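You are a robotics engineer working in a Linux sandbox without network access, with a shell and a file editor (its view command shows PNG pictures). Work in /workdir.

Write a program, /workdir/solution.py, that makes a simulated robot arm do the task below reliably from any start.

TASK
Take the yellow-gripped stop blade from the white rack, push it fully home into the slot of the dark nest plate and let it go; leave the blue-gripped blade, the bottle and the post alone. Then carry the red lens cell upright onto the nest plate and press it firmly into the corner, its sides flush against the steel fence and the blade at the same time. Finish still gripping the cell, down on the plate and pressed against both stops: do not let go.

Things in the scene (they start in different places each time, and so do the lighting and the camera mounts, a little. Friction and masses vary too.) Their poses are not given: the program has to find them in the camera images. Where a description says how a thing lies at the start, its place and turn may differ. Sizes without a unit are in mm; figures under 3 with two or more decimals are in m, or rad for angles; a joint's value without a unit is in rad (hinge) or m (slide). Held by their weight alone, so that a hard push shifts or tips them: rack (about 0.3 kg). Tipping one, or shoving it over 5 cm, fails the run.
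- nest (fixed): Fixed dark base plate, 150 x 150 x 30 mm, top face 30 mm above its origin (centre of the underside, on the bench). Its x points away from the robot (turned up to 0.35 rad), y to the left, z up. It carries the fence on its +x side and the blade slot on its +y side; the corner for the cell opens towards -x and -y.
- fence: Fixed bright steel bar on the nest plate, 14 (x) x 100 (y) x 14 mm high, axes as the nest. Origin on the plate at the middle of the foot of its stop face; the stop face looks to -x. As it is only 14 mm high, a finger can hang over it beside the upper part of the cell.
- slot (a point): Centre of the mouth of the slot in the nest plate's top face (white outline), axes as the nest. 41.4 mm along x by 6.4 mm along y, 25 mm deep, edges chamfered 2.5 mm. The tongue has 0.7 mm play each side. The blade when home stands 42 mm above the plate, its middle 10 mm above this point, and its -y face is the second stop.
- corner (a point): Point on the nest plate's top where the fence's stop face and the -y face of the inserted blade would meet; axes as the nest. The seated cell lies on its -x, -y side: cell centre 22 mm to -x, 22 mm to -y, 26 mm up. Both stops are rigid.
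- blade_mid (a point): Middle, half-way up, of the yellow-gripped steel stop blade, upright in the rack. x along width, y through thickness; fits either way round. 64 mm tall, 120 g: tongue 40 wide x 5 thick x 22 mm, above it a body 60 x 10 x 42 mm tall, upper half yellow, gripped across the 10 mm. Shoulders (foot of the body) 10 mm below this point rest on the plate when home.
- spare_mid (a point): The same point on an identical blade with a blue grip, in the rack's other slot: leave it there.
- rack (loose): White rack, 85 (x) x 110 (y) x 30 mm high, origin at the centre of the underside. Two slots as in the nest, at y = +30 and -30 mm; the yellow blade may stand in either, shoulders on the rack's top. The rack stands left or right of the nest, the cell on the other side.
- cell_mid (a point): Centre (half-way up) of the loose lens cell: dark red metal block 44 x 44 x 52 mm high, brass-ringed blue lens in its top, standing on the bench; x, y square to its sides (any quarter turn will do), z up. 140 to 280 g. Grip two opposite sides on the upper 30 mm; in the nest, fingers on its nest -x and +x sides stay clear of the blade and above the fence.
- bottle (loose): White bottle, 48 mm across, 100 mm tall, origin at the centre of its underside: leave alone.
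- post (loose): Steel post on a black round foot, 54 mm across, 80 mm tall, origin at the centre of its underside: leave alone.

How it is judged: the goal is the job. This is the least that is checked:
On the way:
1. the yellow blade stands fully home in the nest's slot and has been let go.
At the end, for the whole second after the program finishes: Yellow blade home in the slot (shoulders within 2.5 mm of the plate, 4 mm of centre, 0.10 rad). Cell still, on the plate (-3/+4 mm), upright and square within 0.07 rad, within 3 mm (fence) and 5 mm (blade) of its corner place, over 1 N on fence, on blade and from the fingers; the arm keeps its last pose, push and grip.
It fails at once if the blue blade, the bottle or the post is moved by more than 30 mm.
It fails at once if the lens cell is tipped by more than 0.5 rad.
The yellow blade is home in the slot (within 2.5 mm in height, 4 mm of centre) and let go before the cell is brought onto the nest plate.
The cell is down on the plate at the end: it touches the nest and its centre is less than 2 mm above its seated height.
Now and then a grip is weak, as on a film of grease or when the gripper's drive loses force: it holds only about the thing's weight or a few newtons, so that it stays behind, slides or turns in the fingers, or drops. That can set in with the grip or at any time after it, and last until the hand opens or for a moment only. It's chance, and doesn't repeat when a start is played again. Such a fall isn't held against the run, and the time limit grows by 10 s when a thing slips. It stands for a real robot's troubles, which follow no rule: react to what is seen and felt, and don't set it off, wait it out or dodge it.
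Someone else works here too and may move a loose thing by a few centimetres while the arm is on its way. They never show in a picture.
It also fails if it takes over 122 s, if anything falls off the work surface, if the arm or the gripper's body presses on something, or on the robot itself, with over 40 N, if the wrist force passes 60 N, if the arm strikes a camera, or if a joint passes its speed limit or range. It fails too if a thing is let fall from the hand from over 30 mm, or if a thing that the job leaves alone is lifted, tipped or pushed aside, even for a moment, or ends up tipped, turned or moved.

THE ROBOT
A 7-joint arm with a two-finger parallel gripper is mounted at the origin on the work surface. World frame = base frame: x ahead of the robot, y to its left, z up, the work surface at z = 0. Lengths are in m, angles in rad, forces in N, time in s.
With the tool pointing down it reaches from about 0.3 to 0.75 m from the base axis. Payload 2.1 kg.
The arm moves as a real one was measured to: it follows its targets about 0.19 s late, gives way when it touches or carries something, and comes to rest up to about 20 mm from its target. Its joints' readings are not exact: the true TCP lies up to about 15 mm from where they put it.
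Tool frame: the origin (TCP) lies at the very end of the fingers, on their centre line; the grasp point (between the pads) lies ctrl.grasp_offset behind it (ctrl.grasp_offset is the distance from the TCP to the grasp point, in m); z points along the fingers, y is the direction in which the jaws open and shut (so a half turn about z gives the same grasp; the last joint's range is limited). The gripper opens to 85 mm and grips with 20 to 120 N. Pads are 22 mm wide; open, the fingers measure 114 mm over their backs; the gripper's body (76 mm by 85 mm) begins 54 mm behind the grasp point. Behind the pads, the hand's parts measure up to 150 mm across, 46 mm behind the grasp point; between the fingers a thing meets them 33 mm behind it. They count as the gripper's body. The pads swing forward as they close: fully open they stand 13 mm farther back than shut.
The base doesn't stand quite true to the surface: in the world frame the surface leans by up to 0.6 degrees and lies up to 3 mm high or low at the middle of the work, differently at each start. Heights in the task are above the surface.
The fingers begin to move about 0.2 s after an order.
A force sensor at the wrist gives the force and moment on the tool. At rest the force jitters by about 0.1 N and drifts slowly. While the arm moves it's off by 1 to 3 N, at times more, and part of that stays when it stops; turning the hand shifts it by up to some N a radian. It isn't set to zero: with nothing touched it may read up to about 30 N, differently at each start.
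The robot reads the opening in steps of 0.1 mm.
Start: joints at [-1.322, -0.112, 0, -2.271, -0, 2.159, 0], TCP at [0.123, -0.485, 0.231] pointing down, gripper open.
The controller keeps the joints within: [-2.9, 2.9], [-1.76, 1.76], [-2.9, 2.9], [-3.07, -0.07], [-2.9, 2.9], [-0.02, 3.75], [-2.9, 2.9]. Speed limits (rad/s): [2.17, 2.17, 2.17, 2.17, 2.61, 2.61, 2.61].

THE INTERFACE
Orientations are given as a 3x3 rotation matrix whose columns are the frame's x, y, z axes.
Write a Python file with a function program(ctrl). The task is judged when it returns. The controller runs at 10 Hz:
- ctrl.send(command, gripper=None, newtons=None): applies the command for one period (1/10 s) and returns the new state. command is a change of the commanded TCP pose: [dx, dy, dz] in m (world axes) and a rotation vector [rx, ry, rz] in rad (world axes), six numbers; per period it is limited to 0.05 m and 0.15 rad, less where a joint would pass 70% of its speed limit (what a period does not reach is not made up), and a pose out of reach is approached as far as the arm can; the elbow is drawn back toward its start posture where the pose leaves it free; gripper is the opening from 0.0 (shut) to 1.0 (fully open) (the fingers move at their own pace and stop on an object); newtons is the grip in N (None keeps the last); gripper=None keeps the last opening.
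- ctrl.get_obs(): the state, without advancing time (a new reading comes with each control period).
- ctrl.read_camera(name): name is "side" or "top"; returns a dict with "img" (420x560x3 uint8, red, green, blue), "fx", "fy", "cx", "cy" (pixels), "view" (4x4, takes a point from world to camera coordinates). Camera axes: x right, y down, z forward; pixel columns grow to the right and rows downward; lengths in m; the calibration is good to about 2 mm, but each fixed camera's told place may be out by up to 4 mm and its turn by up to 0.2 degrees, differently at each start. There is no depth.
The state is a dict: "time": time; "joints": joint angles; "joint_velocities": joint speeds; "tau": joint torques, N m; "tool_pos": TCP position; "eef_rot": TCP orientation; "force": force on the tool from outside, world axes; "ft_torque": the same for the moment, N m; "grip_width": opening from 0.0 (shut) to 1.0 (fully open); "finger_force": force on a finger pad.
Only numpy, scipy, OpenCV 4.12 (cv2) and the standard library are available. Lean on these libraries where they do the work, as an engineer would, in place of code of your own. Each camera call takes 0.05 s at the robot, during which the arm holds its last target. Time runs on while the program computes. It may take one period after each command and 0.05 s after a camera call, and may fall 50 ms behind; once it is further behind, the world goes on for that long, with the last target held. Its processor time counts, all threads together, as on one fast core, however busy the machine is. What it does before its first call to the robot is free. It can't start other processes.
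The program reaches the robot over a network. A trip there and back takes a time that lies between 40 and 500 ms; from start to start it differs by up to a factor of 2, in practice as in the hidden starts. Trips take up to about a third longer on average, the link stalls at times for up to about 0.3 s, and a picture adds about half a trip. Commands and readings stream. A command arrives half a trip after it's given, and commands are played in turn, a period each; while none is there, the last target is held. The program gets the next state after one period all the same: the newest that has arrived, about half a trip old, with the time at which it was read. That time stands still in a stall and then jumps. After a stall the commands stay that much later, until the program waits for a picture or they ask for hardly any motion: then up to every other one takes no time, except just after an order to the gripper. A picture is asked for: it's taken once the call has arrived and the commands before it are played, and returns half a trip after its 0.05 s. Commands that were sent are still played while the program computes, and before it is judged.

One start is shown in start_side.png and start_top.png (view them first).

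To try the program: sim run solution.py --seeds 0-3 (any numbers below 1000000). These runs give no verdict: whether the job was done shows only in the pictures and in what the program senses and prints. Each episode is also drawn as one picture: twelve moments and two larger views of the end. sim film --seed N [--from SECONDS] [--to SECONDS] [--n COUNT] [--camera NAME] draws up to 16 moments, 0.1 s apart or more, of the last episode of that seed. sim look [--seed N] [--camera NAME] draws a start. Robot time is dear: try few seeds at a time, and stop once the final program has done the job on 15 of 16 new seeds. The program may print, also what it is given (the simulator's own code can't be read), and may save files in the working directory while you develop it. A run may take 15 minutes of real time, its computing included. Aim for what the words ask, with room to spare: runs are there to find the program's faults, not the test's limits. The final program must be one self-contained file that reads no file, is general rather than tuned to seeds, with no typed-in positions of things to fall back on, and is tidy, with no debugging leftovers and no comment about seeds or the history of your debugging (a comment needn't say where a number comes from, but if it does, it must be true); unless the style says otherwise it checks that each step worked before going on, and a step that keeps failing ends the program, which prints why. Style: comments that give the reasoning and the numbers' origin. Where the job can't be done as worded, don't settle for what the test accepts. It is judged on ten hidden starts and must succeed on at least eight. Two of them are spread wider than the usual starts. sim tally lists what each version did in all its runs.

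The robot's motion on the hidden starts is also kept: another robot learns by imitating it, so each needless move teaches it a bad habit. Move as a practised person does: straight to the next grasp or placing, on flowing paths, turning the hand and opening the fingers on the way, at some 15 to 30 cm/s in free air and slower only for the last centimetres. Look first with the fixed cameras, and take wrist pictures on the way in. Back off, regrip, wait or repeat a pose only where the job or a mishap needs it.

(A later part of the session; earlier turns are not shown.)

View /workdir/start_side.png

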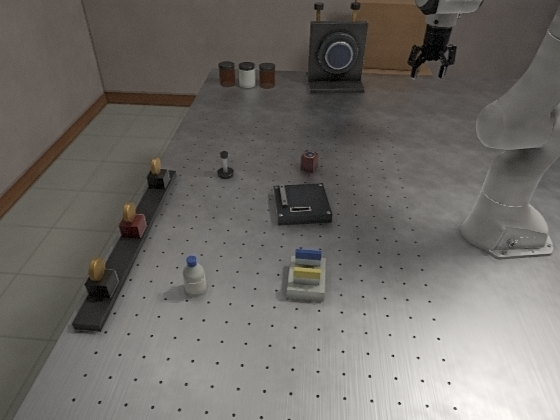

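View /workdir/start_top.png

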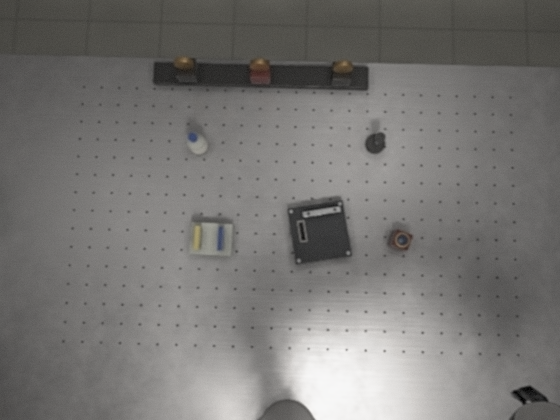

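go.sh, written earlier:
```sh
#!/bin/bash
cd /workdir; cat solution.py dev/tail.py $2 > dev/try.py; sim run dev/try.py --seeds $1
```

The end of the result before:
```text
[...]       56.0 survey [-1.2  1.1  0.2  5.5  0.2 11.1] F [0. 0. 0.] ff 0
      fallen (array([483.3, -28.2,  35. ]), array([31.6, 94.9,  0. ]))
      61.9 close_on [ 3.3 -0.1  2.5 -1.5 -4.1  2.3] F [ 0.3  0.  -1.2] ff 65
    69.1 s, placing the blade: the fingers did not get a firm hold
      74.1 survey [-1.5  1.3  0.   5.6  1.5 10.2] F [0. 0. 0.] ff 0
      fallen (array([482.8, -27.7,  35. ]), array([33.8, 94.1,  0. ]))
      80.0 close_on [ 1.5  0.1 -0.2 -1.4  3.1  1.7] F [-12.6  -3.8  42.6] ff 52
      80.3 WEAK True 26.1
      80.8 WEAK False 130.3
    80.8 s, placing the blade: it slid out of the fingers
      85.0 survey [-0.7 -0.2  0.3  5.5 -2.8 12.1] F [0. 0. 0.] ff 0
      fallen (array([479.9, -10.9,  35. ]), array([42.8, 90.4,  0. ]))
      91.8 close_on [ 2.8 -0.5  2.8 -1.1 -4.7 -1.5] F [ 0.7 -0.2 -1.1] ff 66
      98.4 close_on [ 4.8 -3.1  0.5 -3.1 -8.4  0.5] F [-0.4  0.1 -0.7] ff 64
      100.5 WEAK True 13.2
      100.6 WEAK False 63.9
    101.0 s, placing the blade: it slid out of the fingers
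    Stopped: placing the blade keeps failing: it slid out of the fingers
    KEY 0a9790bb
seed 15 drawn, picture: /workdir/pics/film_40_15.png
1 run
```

```bash
cd /workdir && cat solution.py | sed -n 1,620p
```

```bash
cd /workdir && cat -n solution.py | sed -n 620,1200p
```

```bash
cd /workdir && cat dev/go.sh dev/tail.py dev/drop.py dev/d1.py dev/tr.py; sim tally
```

```text
"""Push the yellow stop blade home in the nest, then press the lens cell into the corner.

The slot forgives about 3 mm; the cameras' told poses and the arm's own readings are each worse
than that. So the work is done in the frame of the bench:
- both cameras are tied to it by its grid of holes (calibrate),
- things are located by fitting drawings of them to the pictures (Window, fit),
- a Kalman filter learns where the hand and what it holds really are (Belief),
- the arm's friction and sag are cancelled, so that it goes where it is sent (Arm),
- and the last millimetres are made by force (Job).
Units are m, rad, N and s; poses are 4x4 matrices. Sizes are the task's unless marked otherwise.
"""
import itertools
from collections import deque

import cv2
import numpy as np
from numpy.linalg import inv, norm, pinv
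from scipy.ndimage import convolve1d
from scipy.optimize import least_squares
from scipy.spatial.transform import Rotation, Slerp

cv2.setNumThreads(1)  # All threads' time is charged to the run, so more of them gain nothing.

PLATE = 0.030                     # height of the nest's top, and of the rack's
BLADE_TOP, TONGUE = 0.042, 0.022  # a blade's origin lies between its shoulders
BLADE, WIDE = 0.010, 0.060        # its body's thickness and width
CELL = 0.044                      # the cell's origin is on its underside
YELLOW_MID = 0.032                # middle of the coloured half, above the shoulders

# Layout of the nest's top in its own axes, measured in rectified pictures.
SLOT = (0.010, 0.045)
FENCE = (0.0515, -0.0125)
SEAT = (FENCE[0] - 0.007 - CELL / 2, SLOT[1] - BLADE / 2 - CELL / 2)
AIM = -0.001  # along y: in practice runs the held blade felt the slot's middle this far from SLOT

# Fingertip heights above a thing's origin. They put the grasp point on the middle of the yellow,
# and the pads on the cell's upper 28 mm, which is 10 mm clear of the fence.
BLADE_GRIP, CELL_GRIP = 0.013, 0.024
GRIP = 60                         # N: pushes of 10 N do not shift a thing in a sound grip of this
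PERIOD, STROKE = 0.1, 0.085
FAST, NEAR, SLOW = 0.28, 0.12, 0.04  # m/s in free air, among things, and for the last centimetre
TURN = 1.0                        # rad/s: with the base's swing added, under 70% of joint 7's limit


class Failure(Exception):
    """The job cannot go on; the text is the reason."""


class Mishap(Exception):
    """A step went wrong and is worth another try; `in_place` if the thing has not left its place."""

    def __init__(self, reason, in_place=False):
        super().__init__(reason)
        self.in_place = in_place


# ---------------------------------------------------------------------------- geometry

CORNERS = np.array(list(itertools.product((0, 1), repeat=3)))
DOWN = np.diag([1.0, -1.0, -1.0, 1.0])  # from an upright frame to a hand pointing down


def frame(p=(0, 0, 0), turn=(0, 0, 0)):
    T = np.eye(4)
    T[:3, :3], T[:3, 3] = cv2.Rodrigues(np.array(turn, float))[0], p
    return T


def flat(x, y, yaw=0.0, z=0.0):
    return frame((x, y, z), (0, 0, yaw))


def rotvec(T):
    return Rotation.from_matrix(T[..., :3, :3]).as_rotvec()


def apply(T, points):
    return np.asarray(points) @ T[:3, :3].T + T[:3, 3]


def between(a, b):
    """Shift and rotation vector, in outer axes, that lead from pose a to the pose(s) b."""
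    return np.concatenate([b[..., :3, 3] - a[:3, 3], rotvec(b[..., :3, :3] @ a[:3, :3].T)], axis=-1)


def moved(T, by):
    """The inverse of between: moved(a, between(a, b)) is b."""
    out = frame(turn=by[3:]) @ T
    out[:3, 3] = T[:3, 3] + by[:3]
    return out


def raised(T, dz):
    return frame((0, 0, dz)) @ T


def at_height(T, z):
    return raised(T, z - T[2, 3])


def yaw_of(T):
    return np.arctan2(T[1, 0], T[0, 0])


def pointing_down(hand):
    """The same hand pose with its lean taken out and the jaws' heading kept."""
    return flat(*hand[:2, 3], np.arctan2(hand[0, 1], -hand[1, 1]), hand[2, 3]) @ DOWN


def last_joint_turn(hand):
    """About how far from its middle the last joint stands for this pose."""
    return abs(np.arctan2(hand[1, 3], hand[0, 3]) - yaw_of(pointing_down(hand)))


def wrap(value, period):
    return (value + period / 2) % period - period / 2


def box(T, x, y, half_x, half_y, z0, z1):
    return apply(T, np.where(CORNERS, (x + half_x, y + half_y, z1), (x - half_x, y - half_y, z0)))


def circle(T, x, y, z, radius, n=16):
    a = np.arange(n) * 2 * np.pi / n
    return apply(T, np.c_[x + radius * np.cos(a), y + radius * np.sin(a), np.full(n, z)])


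# ---------------------------------------------------------------------------- cameras

HOLE_PITCH = 0.05  # of the bench's grid, measured in the pictures

# Things are searched for on a map of the bench. It ends a little beyond the arm's reach, which
# leaves out the coloured clutter along the bench's edges.
MAP_STEP = 0.004
MAP_XY = np.dstack(np.meshgrid(np.arange(0.16, 0.86, MAP_STEP), np.arange(-0.62, 0.62, MAP_STEP)))
IN_REACH = norm(MAP_XY, axis=2) < 0.82


class View:
    """One picture, with the pose of the camera that took it."""

    def __init__(self, name, shot):
        self.name, self.pose = name, shot["view"]
        self.K = np.array([[shot["fx"], 0, shot["cx"]], [0, shot["fy"], shot["cy"]], [0, 0, 1]])
        self.img = shot["img"].astype(np.float32)
        # The grey bench fills the middle of both pictures: it gives the white balance.
        bench = self.img[140:380:4, 150:420:4].reshape(-1, 3) + 1
        self.img /= np.median(bench / bench.mean(1, keepdims=True), axis=0)
        self.grey = cv2.cvtColor(self.img, cv2.COLOR_RGB2GRAY)

    @property
    def eye(self):
        return inv(self.pose)[:3, 3]

    def project(self, points):
        q = apply(self.pose, points) @ self.K.T
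        return q[..., :2] / q[..., 2:]

    def plane(self, z):
        """Homography from the level plane at height z to the picture."""
        return self.K @ (self.pose @ frame((0, 0, z)))[:3, [0, 1, 3]]

    def lift(self, uv, z):
        return cv2.perspectiveTransform(np.reshape(uv, (-1, 1, 2)), inv(self.plane(z)))[:, 0]

    def rectify(self, img, z):
        grid = np.array([[MAP_STEP, 0, MAP_XY[0, 0, 0]], [0, MAP_STEP, MAP_XY[0, 0, 1]], [0, 0, 1]])
        return cv2.warpPerspective(img, self.plane(z) @ grid, MAP_XY.shape[1::-1],
                                   flags=cv2.INTER_LINEAR | cv2.WARP_INVERSE_MAP,
                                   borderMode=cv2.BORDER_REPLICATE)

    def tint(self, colour):
        """How strongly each pixel has the colour, whatever its brightness."""
        r, g, b = cv2.split(self.img)
        if colour == "yellow":
            excess = np.minimum(r, g) - b - 0.5 * abs(r - g)
        elif colour == "blue":
            excess = b - np.maximum(r, g)
        else:
            excess = r - g - abs(g - b)
        return excess / (np.maximum(r, b) + 20)


def distance_map(xy):
    return norm(MAP_XY - xy, axis=2)


def colour_map(views, colour, z, size):
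    """Tint on the map at height z, averaged over the views and over a thing's size."""
    tint = np.mean([view.rectify(view.tint(colour), z) for view in views], 0)
    return cv2.GaussianBlur(tint, (0, 0), size / MAP_STEP)


def peak(score, where=True):
    score = np.where(IN_REACH & where, score, -np.inf)
    i = np.unravel_index(score.argmax(), score.shape)
    return MAP_XY[i], score[i]


def find_holes(view):
    """Small dark spots on the work area: their sub-pixel places, and their places on the bench."""
    around = cv2.medianBlur(np.clip(view.grey, 1, 255).astype(np.uint8), 9)
    dark = cv2.GaussianBlur(1 - view.grey / around, (0, 0), 0.8)
    peaks = (dark == cv2.dilate(dark, np.ones((5, 5)))) & (dark > 0.06)
    v, u = np.array(np.nonzero(peaks[4:-4, 4:-4])) + 4
    log = np.log(np.maximum(dark, 1e-3))

    def vertex(before, after):
        return 0.5 * (before - after) / (before + after - 2 * log[v, u] - 1e-9)

    uv = np.c_[u + vertex(log[v, u - 1], log[v, u + 1]), v + vertex(log[v - 1, u], log[v + 1, u])]
    xy = view.lift(uv, 0)
    near = (xy[:, 0] > 0.17) & (xy[:, 0] < 0.88) & (abs(xy[:, 1]) < 0.62)
    return uv[near], xy[near]


def calibrate(views):
    """Replace the views' told poses by poses relative to the bench; return the robot base's.

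    The told poses are good to well under half a pitch, so each hole belongs to the nearest node
    of the grid. Each camera's correction implies a pose of the base; their mean is returned.
    """
    phase, bases = None, []
    for view in views:
        uv, xy = find_holes(view)
        own = np.angle(np.exp(2j * np.pi * xy / HOLE_PITCH).sum(0)) * HOLE_PITCH / (2 * np.pi)
        phase = own if phase is None else phase
        own = phase + wrap(own - phase, HOLE_PITCH)
        nodes = np.c_[np.round((xy - own) / HOLE_PITCH) * HOLE_PITCH + phase, np.zeros(len(xy))]
        told = view.pose
        for pixels in (6, 2, 1, 0.5):
            good = norm(view.project(nodes) - uv, axis=1) < pixels
            if good.sum() < 40:
                raise Failure(f"the {view.name} camera does not show the bench's holes")
            r, t = cv2.solvePnPRefineLM(nodes[good], uv[good], view.K, None,
                                        rotvec(view.pose).reshape(3, 1), view.pose[:3, 3:].copy())
            view.pose = frame(t[:, 0], r[:, 0])
        bases.append(between(np.eye(4), inv(view.pose) @ told))
    return moved(np.eye(4), np.mean(bases, 0))


# ---------------------------------------------------------------------------- fitting drawings
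# A drawing is a list of (paint, points), back to front. Each part covers the convex hull of its
# points; parts of one paint share a colour, and paint None is the background.

LUMA = np.array([[0.299, 0.587, 0.114]]).T
CHROMA = np.array([[0.5, 0.5, -1], [1, -1, 0]]).T
# Blur in pixels, fitted to pictures. Brightness is sharp but may lack contrast; colour is soft.
LUMA_BLUR, CHROMA_BLUR = {"top": 1.0, "side": 0.5}, 2.0


class Window:
    """A patch of a picture to compare drawings with.

    The paints' colours are solved for at each comparison, so that the lighting does not matter.
    `front` and `back` are drawings of fixed surroundings, `keep` limits the patch to an outline,
    and `soften` adds blur, which lets a fit start from farther off.
    """
    FINE = 5  # drawing resolution, per pixel

    def __init__(self, view, points, margin, channels, keep=None, front=(), back=(), soften=0.0):
        uv, size = view.project(points), np.array(view.grey.shape[::-1])
        self.lo = np.clip(np.floor(uv.min(0) - margin), 0, size - 2).astype(int)
        hi = np.clip(np.ceil(uv.max(0) + margin), self.lo + 2, size).astype(int)
        self.view, self.front, self.back, (self.w, self.h) = view, list(front), list(back), hi - self.lo
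        self.blur = LUMA_BLUR[view.name] if channels is LUMA else CHROMA_BLUR
        v, u = np.mgrid[:self.h, :self.w]
        self.ramps = np.c_[u.ravel() / self.w - 0.5, v.ravel() / self.h - 0.5]  # uneven light
        self.pixel = np.kron(v * self.w + u, np.ones((self.FINE, self.FINE), int))
        self.use = np.ones(u.size, bool) if keep is None else self.cover([("keep", keep)])[:, 1] > 0.5
        if front and channels is LUMA:  # The hand has no colour, but it glints: leave it out.
            hidden = 1 - self.cover(self.front)[:, 0].reshape(self.h, self.w)
            self.use &= cv2.dilate(hidden, np.ones((3, 3))).ravel() < 0.5
        patch = view.img[self.lo[1]:hi[1], self.lo[0]:hi[0]]
        if soften:
            patch, self.blur = cv2.GaussianBlur(patch, (0, 0), soften), np.hypot(self.blur, soften)
        self.data = (patch.reshape(-1, 3) @ channels)[self.use]

    def cover(self, drawing):
        """Each paint's share of each pixel, background first."""
        paints = {None: 0}
        canvas = np.zeros(self.pixel.shape, np.uint8)
        for paint, points in drawing:
            uv = (self.view.project(points) - self.lo + 0.5) * self.FINE - 0.5
            cv2.fillConvexPoly(canvas, cv2.convexHull(np.int32(np.round(uv * 16))),
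                               paints.setdefault(paint, len(paints)), shift=4)
        n = len(paints)
        counts = np.bincount((self.pixel * n + canvas).ravel(), minlength=self.w * self.h * n)
        share = counts.astype(np.float32).reshape(self.h, self.w, n) / self.FINE ** 2
        return cv2.GaussianBlur(share, (0, 0), self.blur).reshape(-1, n)

    def residual(self, drawing):
        basis = np.c_[self.cover(self.back + drawing + self.front), self.ramps][self.use]
        colours = np.linalg.solve(basis.T @ basis + 0.01 * np.eye(basis.shape[1]), basis.T @ self.data)
        return (self.data - basis @ colours).ravel()


def misfit(windows, draw, x):
    return sum(np.log(w.residual(draw(w.view, x)).var() + 1e-6) for w in windows)


def fit(windows, draw, x, steps, rounds=7):
    """Fit draw(view, x) to the windows; return x and the share of the first that it explains.

    Drawings change in jumps, so the slopes are taken over the given steps (about half a pixel),
    and each window is weighed anew by how well it is matched; hence a Gauss-Newton loop by hand.
    """
    def residuals(x):
        return [w.residual(draw(w.view, x)) for w in windows]

    x = np.array(x, float)
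    for _ in range(rounds):
        now = residuals(x)
        weight = np.concatenate([1 / (w.blur * np.hypot(r.std() + 1e-6, r / 3)) for r, w in zip(now, windows)])
        slopes = np.array([np.concatenate(residuals(x + d)) - np.concatenate(residuals(x - d))
                           for d in np.diag(steps)]).T / 2
        dx = np.linalg.lstsq(slopes * weight[:, None], -np.concatenate(now) * weight, rcond=None)[0]
        x += np.clip(dx, -4, 4) * steps
        if abs(dx).max() < 0.1:
            break
    first = windows[0]
    return x, 1 - first.residual(draw(first.view, x)).var() / (first.residual([]).var() + 1e-6)


def spot(view, colour, drawing, reach):
    """Where, within `reach` pixels, a one-paint drawing of that colour really is: its bench xy."""
    points = drawing[0][1]
    window = Window(view, points, 7, CHROMA)
    shape = window.cover(drawing)[:, 1].reshape(window.h, window.w)
    (u, v), tint = window.lo, np.pad(view.tint(colour), reach)
    around = tint[v:v + window.h + 2 * reach, u:u + window.w + 2 * reach]
    at = cv2.minMaxLoc(cv2.matchTemplate(around, shape, cv2.TM_CCOEFF))[3]
    return view.lift(view.project(points.mean(0)) + at - reach, points[:, 2].mean())[0]


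def faces(view, name, corners):
    """The faces of a box that the camera sees, each in a paint of its own."""
    drawing = []
    for axis, end in itertools.product(range(3), (0, 1)):
        face = corners[CORNERS[:, axis] == end]
        if (face.mean(0) - corners.mean(0)) @ (view.eye - face.mean(0)) > 0:
            drawing.append(((name, axis, end), face))
    return drawing


def draw_nest_top(view, T):
    """Screws, the slot's outline and the fence; the marks' sizes are fitted to pictures."""
    screws = [((i, j), circle(T, 0.0658 * i + 0.0008, 0.0658 * j, 0, 0.0045)) for i in (-1, 1) for j in (-1, 1)]
    slot = [("line", box(T, *SLOT, 0.0281, 0.0093, 0, 0)), ("slot", box(T, *SLOT, 0.0247, 0.0054, 0, 0))]
    return screws + slot + faces(view, "fence", box(T, *FENCE, 0.007, 0.05, 0, 0.014))


def draw_nest(view, T):
    return faces(view, "plate", box(T, 0, 0, 0.075, 0.075, -PLATE, 0)) + draw_nest_top(view, T)


def grip_box(T):
    return box(T, 0, 0, 0.03, 0.005, 0.0217, BLADE_TOP)


def blade_box(T):
    return box(T, 0, 0, 0.03, 0.005, -TONGUE, BLADE_TOP)


def draw_grip(view, T, name="yellow"):
    """A blade as it shows in colour alone: the steel only hides what is behind it."""
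    return [(None, box(T, 0, 0, 0.03, 0.005, 0, 0.0217))] + faces(view, name, grip_box(T))


def draw_blade(view, T, strips=1, tongue=TONGUE):
    """A whole blade. Strips of their own paint take up the shadows of the fingers."""
    drawing = []
    for name, half_x, half_y, z0, z1 in (("tongue", 0.02, 0.0025, -tongue, 0), ("body", 0.03, 0.005, 0, 0.0217),
                                         ("grip", 0.03, 0.005, 0.0217, BLADE_TOP)):
        drawing += faces(view, name, box(T, 0, 0, half_x, half_y, z0, z1))
        y, half = half_y * np.sign(apply(inv(T), view.eye)[1]), half_x / strips
        drawing += [((name, i), box(T, (2 * i + 1) * half - half_x, y, half, 0, z0, z1)) for i in range(1, strips)]
    return drawing


TO_SPARE = frame((0, 0.06, 0))  # In the rack, the yellow blade's y axis is taken to point at the blue one.


def draw_rack(view, yellow):
    blades = [(yellow, "yellow"), (yellow @ TO_SPARE, "blue")]
    blades.sort(key=lambda blade: -norm(blade[0][:3, 3] - view.eye))
    return [part for T, name in blades for part in draw_grip(view, T, name)]


def cell_box(T):
    return box(T, 0, 0, CELL / 2, CELL / 2, 0, 0.052)


def draw_cell(view, T):
    """The cell, over its fading reflection in the bench; the lens's size is fitted to pictures."""
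    mirrored = [(depth, box(T, 0, 0, CELL / 2, CELL / 2, -depth, 0)) for depth in (0.025, 0.01)]
    lens = [("ring", circle(T, 0, 0, 0.054, 0.0195)), ("lens", circle(T, 0, 0, 0.054, 0.014))]
    return mirrored + faces(view, "cell", cell_box(T)) + lens


def pad_setback(width):
    """How far the pads end behind the TCP: 13 mm when fully open, little until half open."""
    return 0.013 * (width / STROKE) ** 3


def draw_hand(view, T, width, both):
    """The gripper's rough outline, matched to pictures by eye: body, and near or both fingers."""
    near, end = np.sign(apply(inv(T), view.eye)[1]), -pad_setback(width)
    parts = [np.vstack([circle(T, 0, 0, z, 0.036) for z in (-0.18, -0.115)]),
             box(T, 0, 0, 0.019, 0.036, -0.115, -0.075)]
    for side in (near, -near) if both else (near,):
        pad = box(T, 0, side * (width / 2 + 0.004), 0.011, 0.004, end - 0.038, end)
        heel = box(T, 0, side * (width / 2 + 0.016), 0.0135, 0.012, end - 0.052, end - 0.042)
        knuckle = box(T, 0, side * (0.045 + width / 8), 0.0135, 0.015, -0.11, -0.09)
        parts += [pad, np.vstack([heel, knuckle])]
    return [("hand", part) for part in parts]


# ---------------------------------------------------------------------------- finding things
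# `views` are (top, side), or the side alone when the arm is over the thing. A right fit explains
# over 0.8 of its window in practice runs, so the limits below only turn away wrong ones.

def find_nest(views):
    """Pose of the nest's top: a dark square seen from above, refined on the marks it carries."""
    shade = views[0].rectify(cv2.GaussianBlur(np.log(views[0].grey + 5), (0, 0), 1), PLATE)
    candidates = []
    for yaw in np.arange(-0.7, 0.71, 0.07):
        square = np.ones((51, 51), np.float32)
        outline = box(flat(0, 0, yaw), 0, 0, 0.075, 0.075, 0, 0)[:, :2] / MAP_STEP + 25
        cv2.fillConvexPoly(square, cv2.convexHull(np.int32(outline * 16)), 0, shift=4)
        xy, score = peak(np.pad(cv2.matchTemplate(shade, square, cv2.TM_CCOEFF_NORMED), 25))
        candidates.append((score, *xy, yaw))
    x = max(candidates)[1:]
    for half, soften, step in ((0.06, 1.5, 0.003), (0.07, 0, 0.001)):  # The rim has shadows: stay inside.
        face = box(flat(*x, PLATE), 0, 0, half, half, 0, 0)
        windows = [Window(view, face, 3, LUMA, keep=face, soften=soften) for view in views]
        x, quality = fit(windows, lambda view, x: draw_nest_top(view, flat(*x, PLATE)), x, (step, step, 15 * step))
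    return flat(*x, PLATE) if quality > 0.5 else None


def fit_rack(views, xy, yaw, front=()):
    """Pose of the yellow blade as it stands in the rack near xy, or None."""
    grips = box(flat(*xy, yaw, PLATE), 0, 0.03, 0.03, 0.035, 0.02, BLADE_TOP)
    windows = [Window(view, grips, 6, CHROMA, front=front) for view in views]
    x, quality = fit(windows, lambda view, x: draw_rack(view, flat(*x, PLATE)), (*xy, yaw), (0.001, 0.001, 0.03))
    yellow = flat(*x, PLATE)
    both = shows(views[-1], yellow, "yellow") and shows(views[-1], yellow @ TO_SPARE, "blue")
    return yellow if quality > 0.7 and both else None


def shows(view, blade, colour):
    """Whether some of a blade's grip has this colour; a fit alone would accept any."""
    along = view.project(apply(blade, [[(x, 0, YELLOW_MID) for x in np.linspace(-0.024, 0.024, 7)]]))
    return cv2.remap(view.tint(colour), along.astype(np.float32), None, cv2.INTER_LINEAR).max() > 0.08


def find_rack(views):
    yellow, _ = peak(colour_map(views, "yellow", PLATE + YELLOW_MID, 0.008))
    blue, _ = peak(colour_map(views, "blue", PLATE + YELLOW_MID, 0.008), abs(distance_map(yellow) - 0.06) < 0.02)
    dx, dy = blue - yellow
    return fit_rack(views, yellow, np.arctan2(-dx, dy))


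def find_fallen_blade(views, nest):
    """Pose of the yellow blade lying or leaning anywhere, its y axis downward; or None."""
    def seen_at(z):  # Only at the right height do both cameras put the yellow in one place.
        xy, score = peak(np.minimum(*[colour_map([view], "yellow", z, 0.008) for view in views]))
        return score, *xy, z

    def pose(x):
        lying = frame(turn=(0, x[5], 0)) @ frame(turn=(x[4] - np.pi / 2, 0, 0))
        return flat(x[0], x[1], x[3], x[2]) @ lying @ frame((0, 0, -YELLOW_MID))

    def colour(view, x):
        return faces(view, "grip", grip_box(pose((*x, 0, 0))))

    def whole(view, x):
        return draw_blade(view, pose(x))

    _, *middle = max(seen_at(z) for z in np.arange(0.005, 0.08, 0.01))
    around = box(frame(middle), 0, 0, 0.055, 0.055, -0.005, 0.005)
    tinted = [Window(view, around, 2, CHROMA) for view in views]
    windows = tinted + [Window(view, around, 2, LUMA, back=draw_nest(view, nest)) for view in views]
    x = min([(*middle, yaw) for yaw in np.arange(8) * np.pi / 8], key=lambda x: misfit(tinted, colour, x))
    x, _ = fit(tinted, colour, x, (0.002, 0.002, 0.002, 0.06))
    fits = []
    for flip in (0, np.pi):  # The yellow looks the same either way round; only the steel tells.
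        starts = [(*x[:3], x[3] + flip, rise, 0) for rise in (0, -0.4, 0.4, 0.8, 1.2)]
        fits.append(fit(windows, whole, min(starts, key=lambda x: misfit(windows, whole, x)),
                        (0.001, 0.001, 0.001, 0.03, 0.06, 0.06), 5))
    x, quality = min(fits, key=lambda found: misfit(windows, whole, found[0]))
    for z in (BLADE / 2, PLATE + BLADE / 2):  # Lying flat fixes three of the six numbers exactly.
        if abs(x[2] - z) < 0.004 and abs(x[4:]).max() < 0.2:
            (px, py, yaw), quality = fit(windows, lambda view, p: whole(view, (p[0], p[1], z, p[2], 0, 0)),
                                         x[[0, 1, 3]], (0.001, 0.001, 0.03), 3)
            x = np.array([px, py, z, yaw, 0, 0])
    return pose(x) if quality > 0.7 else None


def fit_cell(views, xy, z, reach, front=()):
    """Pose of the cell standing at height z within `reach` pixels of xy, or None."""
    def draw(view, x):
        return draw_cell(view, flat(*x, z))

    T = flat(*xy, 0, z)
    xy = spot(views[-1], "red", [("red", cell_box(T)), (None, circle(T, 0, 0, 0.054, 0.017))], reach)
    around = np.vstack([circle(flat(*xy, 0, z), 0, 0, height, 0.03) for height in (0, 0.052)])
    windows = [Window(view, around, 3, channels, front=front) for channels in (CHROMA, LUMA) for view in views[::-1]]
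    x = min([(*xy, yaw) for yaw in np.arange(8) * np.pi / 16], key=lambda x: misfit(windows, draw, x))
    x, quality = fit(windows, draw, x, (0.001, 0.001, 0.05))
    return flat(*x, z) if quality > 0.7 else None


def find_cell(views, nest):
    """Pose of the cell, standing on the bench or on the nest; or None."""
    on_nest = abs(apply(inv(nest), np.dstack([MAP_XY, 0 * IN_REACH]))[..., :2]).max(2) < 0.075
    xy, on_bench = peak(colour_map(views, "red", 0.025, 0.016), ~on_nest)
    xy_nest, on_plate = peak(colour_map(views, "red", PLATE + 0.025, 0.016), on_nest)
    return fit_cell(views, xy, 0, 10) if on_bench > on_plate else fit_cell(views, xy_nest, PLATE, 10)


def shows_lens(top, cell):
    """Whether the cell has its blue lens upward; a tipped one is red all over from above."""
    middle = top.project(apply(cell, (0, 0, 0.054)))
    r, _, b = cv2.getRectSubPix(top.img, (5, 5), tuple(middle)).mean((0, 1))
    return b > 0.95 * r


def find_bystanders(views, nest, blade, cell):
    """(xy, radius, height) of the bottle, by its blue cap, and the post, by its dark foot."""
    free = (distance_map(blade[:2, 3]) > 0.1) & (distance_map(cell[:2, 3]) > 0.05)
    bottle, blueness = peak(colour_map(views, "blue", 0.094, 0.006), free)
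    shade = views[0].rectify(np.log(views[0].grey + 5), 0.01)
    foot = cv2.GaussianBlur(shade, (0, 0), 0.03 / MAP_STEP) - cv2.GaussianBlur(shade, (0, 0), 0.012 / MAP_STEP)
    post, darkness = peak(foot, free & (distance_map(bottle) > 0.06) & (distance_map(nest[:2, 3]) > 0.125))
    # One that is not seen stands beyond the map, and so out of the way.
    return [(bottle, 0.024, 0.1)] * int(blueness > 0.08) + [(post, 0.027, 0.08)] * int(darkness > 0.15)


# ---------------------------------------------------------------------------- finding the hand
# Each mark is a dark-to-light outline: its points, and for each a point on the light side. Their
# sizes, and JOINT_ERROR below, were fitted to pictures and touches from practice runs.

def wrist_cap(view, T, joints):
    """The slanted dark cap on top of the wrist; it does not turn with the last joint."""
    rim = T @ flat(0, 0, -joints[6]) @ frame((-0.0014, 0.0012, -0.3545), (0, -0.237, 0)) @ np.diag([1.044, 1, 1, 1])
    return circle(rim, 0, 0, 0, 0.0335, 48), circle(rim, 0, 0, 0, 0.0355, 48)


def wrist_ring(view, T, joints):
    """The lower edge of the white wrist, and the flanks of the black coupling under it."""
    eye = apply(inv(T), view.eye)
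    facing = np.arctan2(eye[1], eye[0])
    a = facing + np.linspace(-1.1, 1.1, 25)
    a = a[(np.cos(a - np.pi / 4) < 0.6) & (np.cos(a - np.pi / 4) > -0.97)]  # Not at the handle or the knob.
    arc = np.c_[0.0431 * np.cos(a), 0.0431 * np.sin(a), np.full(len(a), -0.1841)]
    up = np.cross(np.c_[-np.sin(a), np.cos(a), 0 * a], eye - arc)
    up *= -np.sign(up[:, 2:]) / norm(up, axis=1, keepdims=True)
    flanks = np.array([(-s * 0.0358 * np.sin(facing), s * 0.0358 * np.cos(facing), z)
                       for s in (-1, 1) for z in np.linspace(-0.15, -0.12, 8)])
    return apply(T, np.vstack([arc, flanks])), apply(T, np.vstack([arc + 0.002 * up, flanks * (1.05, 1.05, 1)]))


MARKS = {"top": (wrist_cap, (0.2, 0.2)), "side": (wrist_ring, (0.7, 0.3))}  # with their scatter in pixels


def edge_shift(view, points, outside, reach=12):
    """The shift in pixels that lays an outline on its edge in the picture, or None."""
    uv = view.project(points)
    normal = view.project(outside) - uv
    normal /= norm(normal, axis=1, keepdims=True)
    grey = cv2.GaussianBlur(view.grey, (0, 0), 0.6)

    def sample(at):
        return cv2.remap(grey, at.astype(np.float32), None, cv2.INTER_CUBIC, borderMode=cv2.BORDER_REPLICATE)

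    shifts = np.mgrid[-reach:reach + 1, -reach:reach + 1].reshape(2, -1).T
    light, dark = (sample(uv + shifts[:, None] + d * normal) for d in (1.5, -1.5))
    shift = shifts[((light - dark) / (light + dark + 10)).mean(1).argmax()]
    along, across = np.linspace(-2.5, 2.5, 41), normal[:, None]
    for _ in range(2):  # From whole pixels to the steepest slope along each normal.
        at = (uv + shift)[:, None] + along[:, None] * across
        slope = sample(at + 0.75 * across) - sample(at - 0.75 * across)
        crest = np.maximum(slope - 0.7 * slope.max(1, keepdims=True), 0) + 1e-9
        offset = crest @ along / crest.sum(1)
        good = (slope.max(1) > 0.08 * sample(at)[:, 20] + 2) & (abs(offset) < 2)
        if good.mean() < 0.5:
            return None
        shift = shift + least_squares(lambda s: normal[good] @ s - offset[good], (0, 0), loss="cauchy", f_scale=0.3).x
    return shift


# The Franka arm's (a, d, quarter turns of twist); they reproduce the TCP that the robot reports.
LINKS = [frame(turn=(twist * np.pi / 2, 0, 0)) @ frame((a, 0, d)) for a, d, twist in (
    (0, 0.333, 0), (0, 0, -1), (0, 0.316, 1), (0.0825, 0, 1), (-0.0825, 0.384, -1), (0, 0, 1), (0.088, 0, 1))]
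FLANGE, TOOL = 0.107, 0.2804
JOINT_ERROR = np.array([2.2, 6.0, 4.2, -5.2, 18.5, -6.1, 0]) * 1e-3  # true angle less reading


def kinematics(q, length=TOOL):
    """Pose and Jacobian of the point `length` along the last joint's axis."""
    chain = np.array(list(itertools.accumulate((link @ flat(0, 0, a) for link, a in zip(LINKS, q)), np.matmul)))
    T, axes = chain[-1] @ frame((0, 0, length)), chain[:, :3, 2]
    return T, np.vstack([np.cross(axes, T[:3, 3] - chain[:, :3, 3]).T, axes.T])


class Belief:
    """Kalman filter for where the hand, and the thing in it, are on the bench.

    Its 16 numbers are what JOINT_ERROR leaves (7), the base's shift and turn (3 + 3), and the
    held thing's slip: along the pads' x and z, and about the axis of the jaws.
    """
    SPREAD = [0.0015] * 7 + [0.002] * 3 + [0.0015] * 3
    FIRM, LOOSE = (0.001, 0.0005, 0.01), (0.02, 0.02, 0.4)

    def __init__(self, base):
        self.base, self.grasp = base, None
        self.x, self.P = np.zeros(16), np.diag(np.r_[self.SPREAD, self.FIRM] ** 2)

    def hand(self, q, x=None):
```

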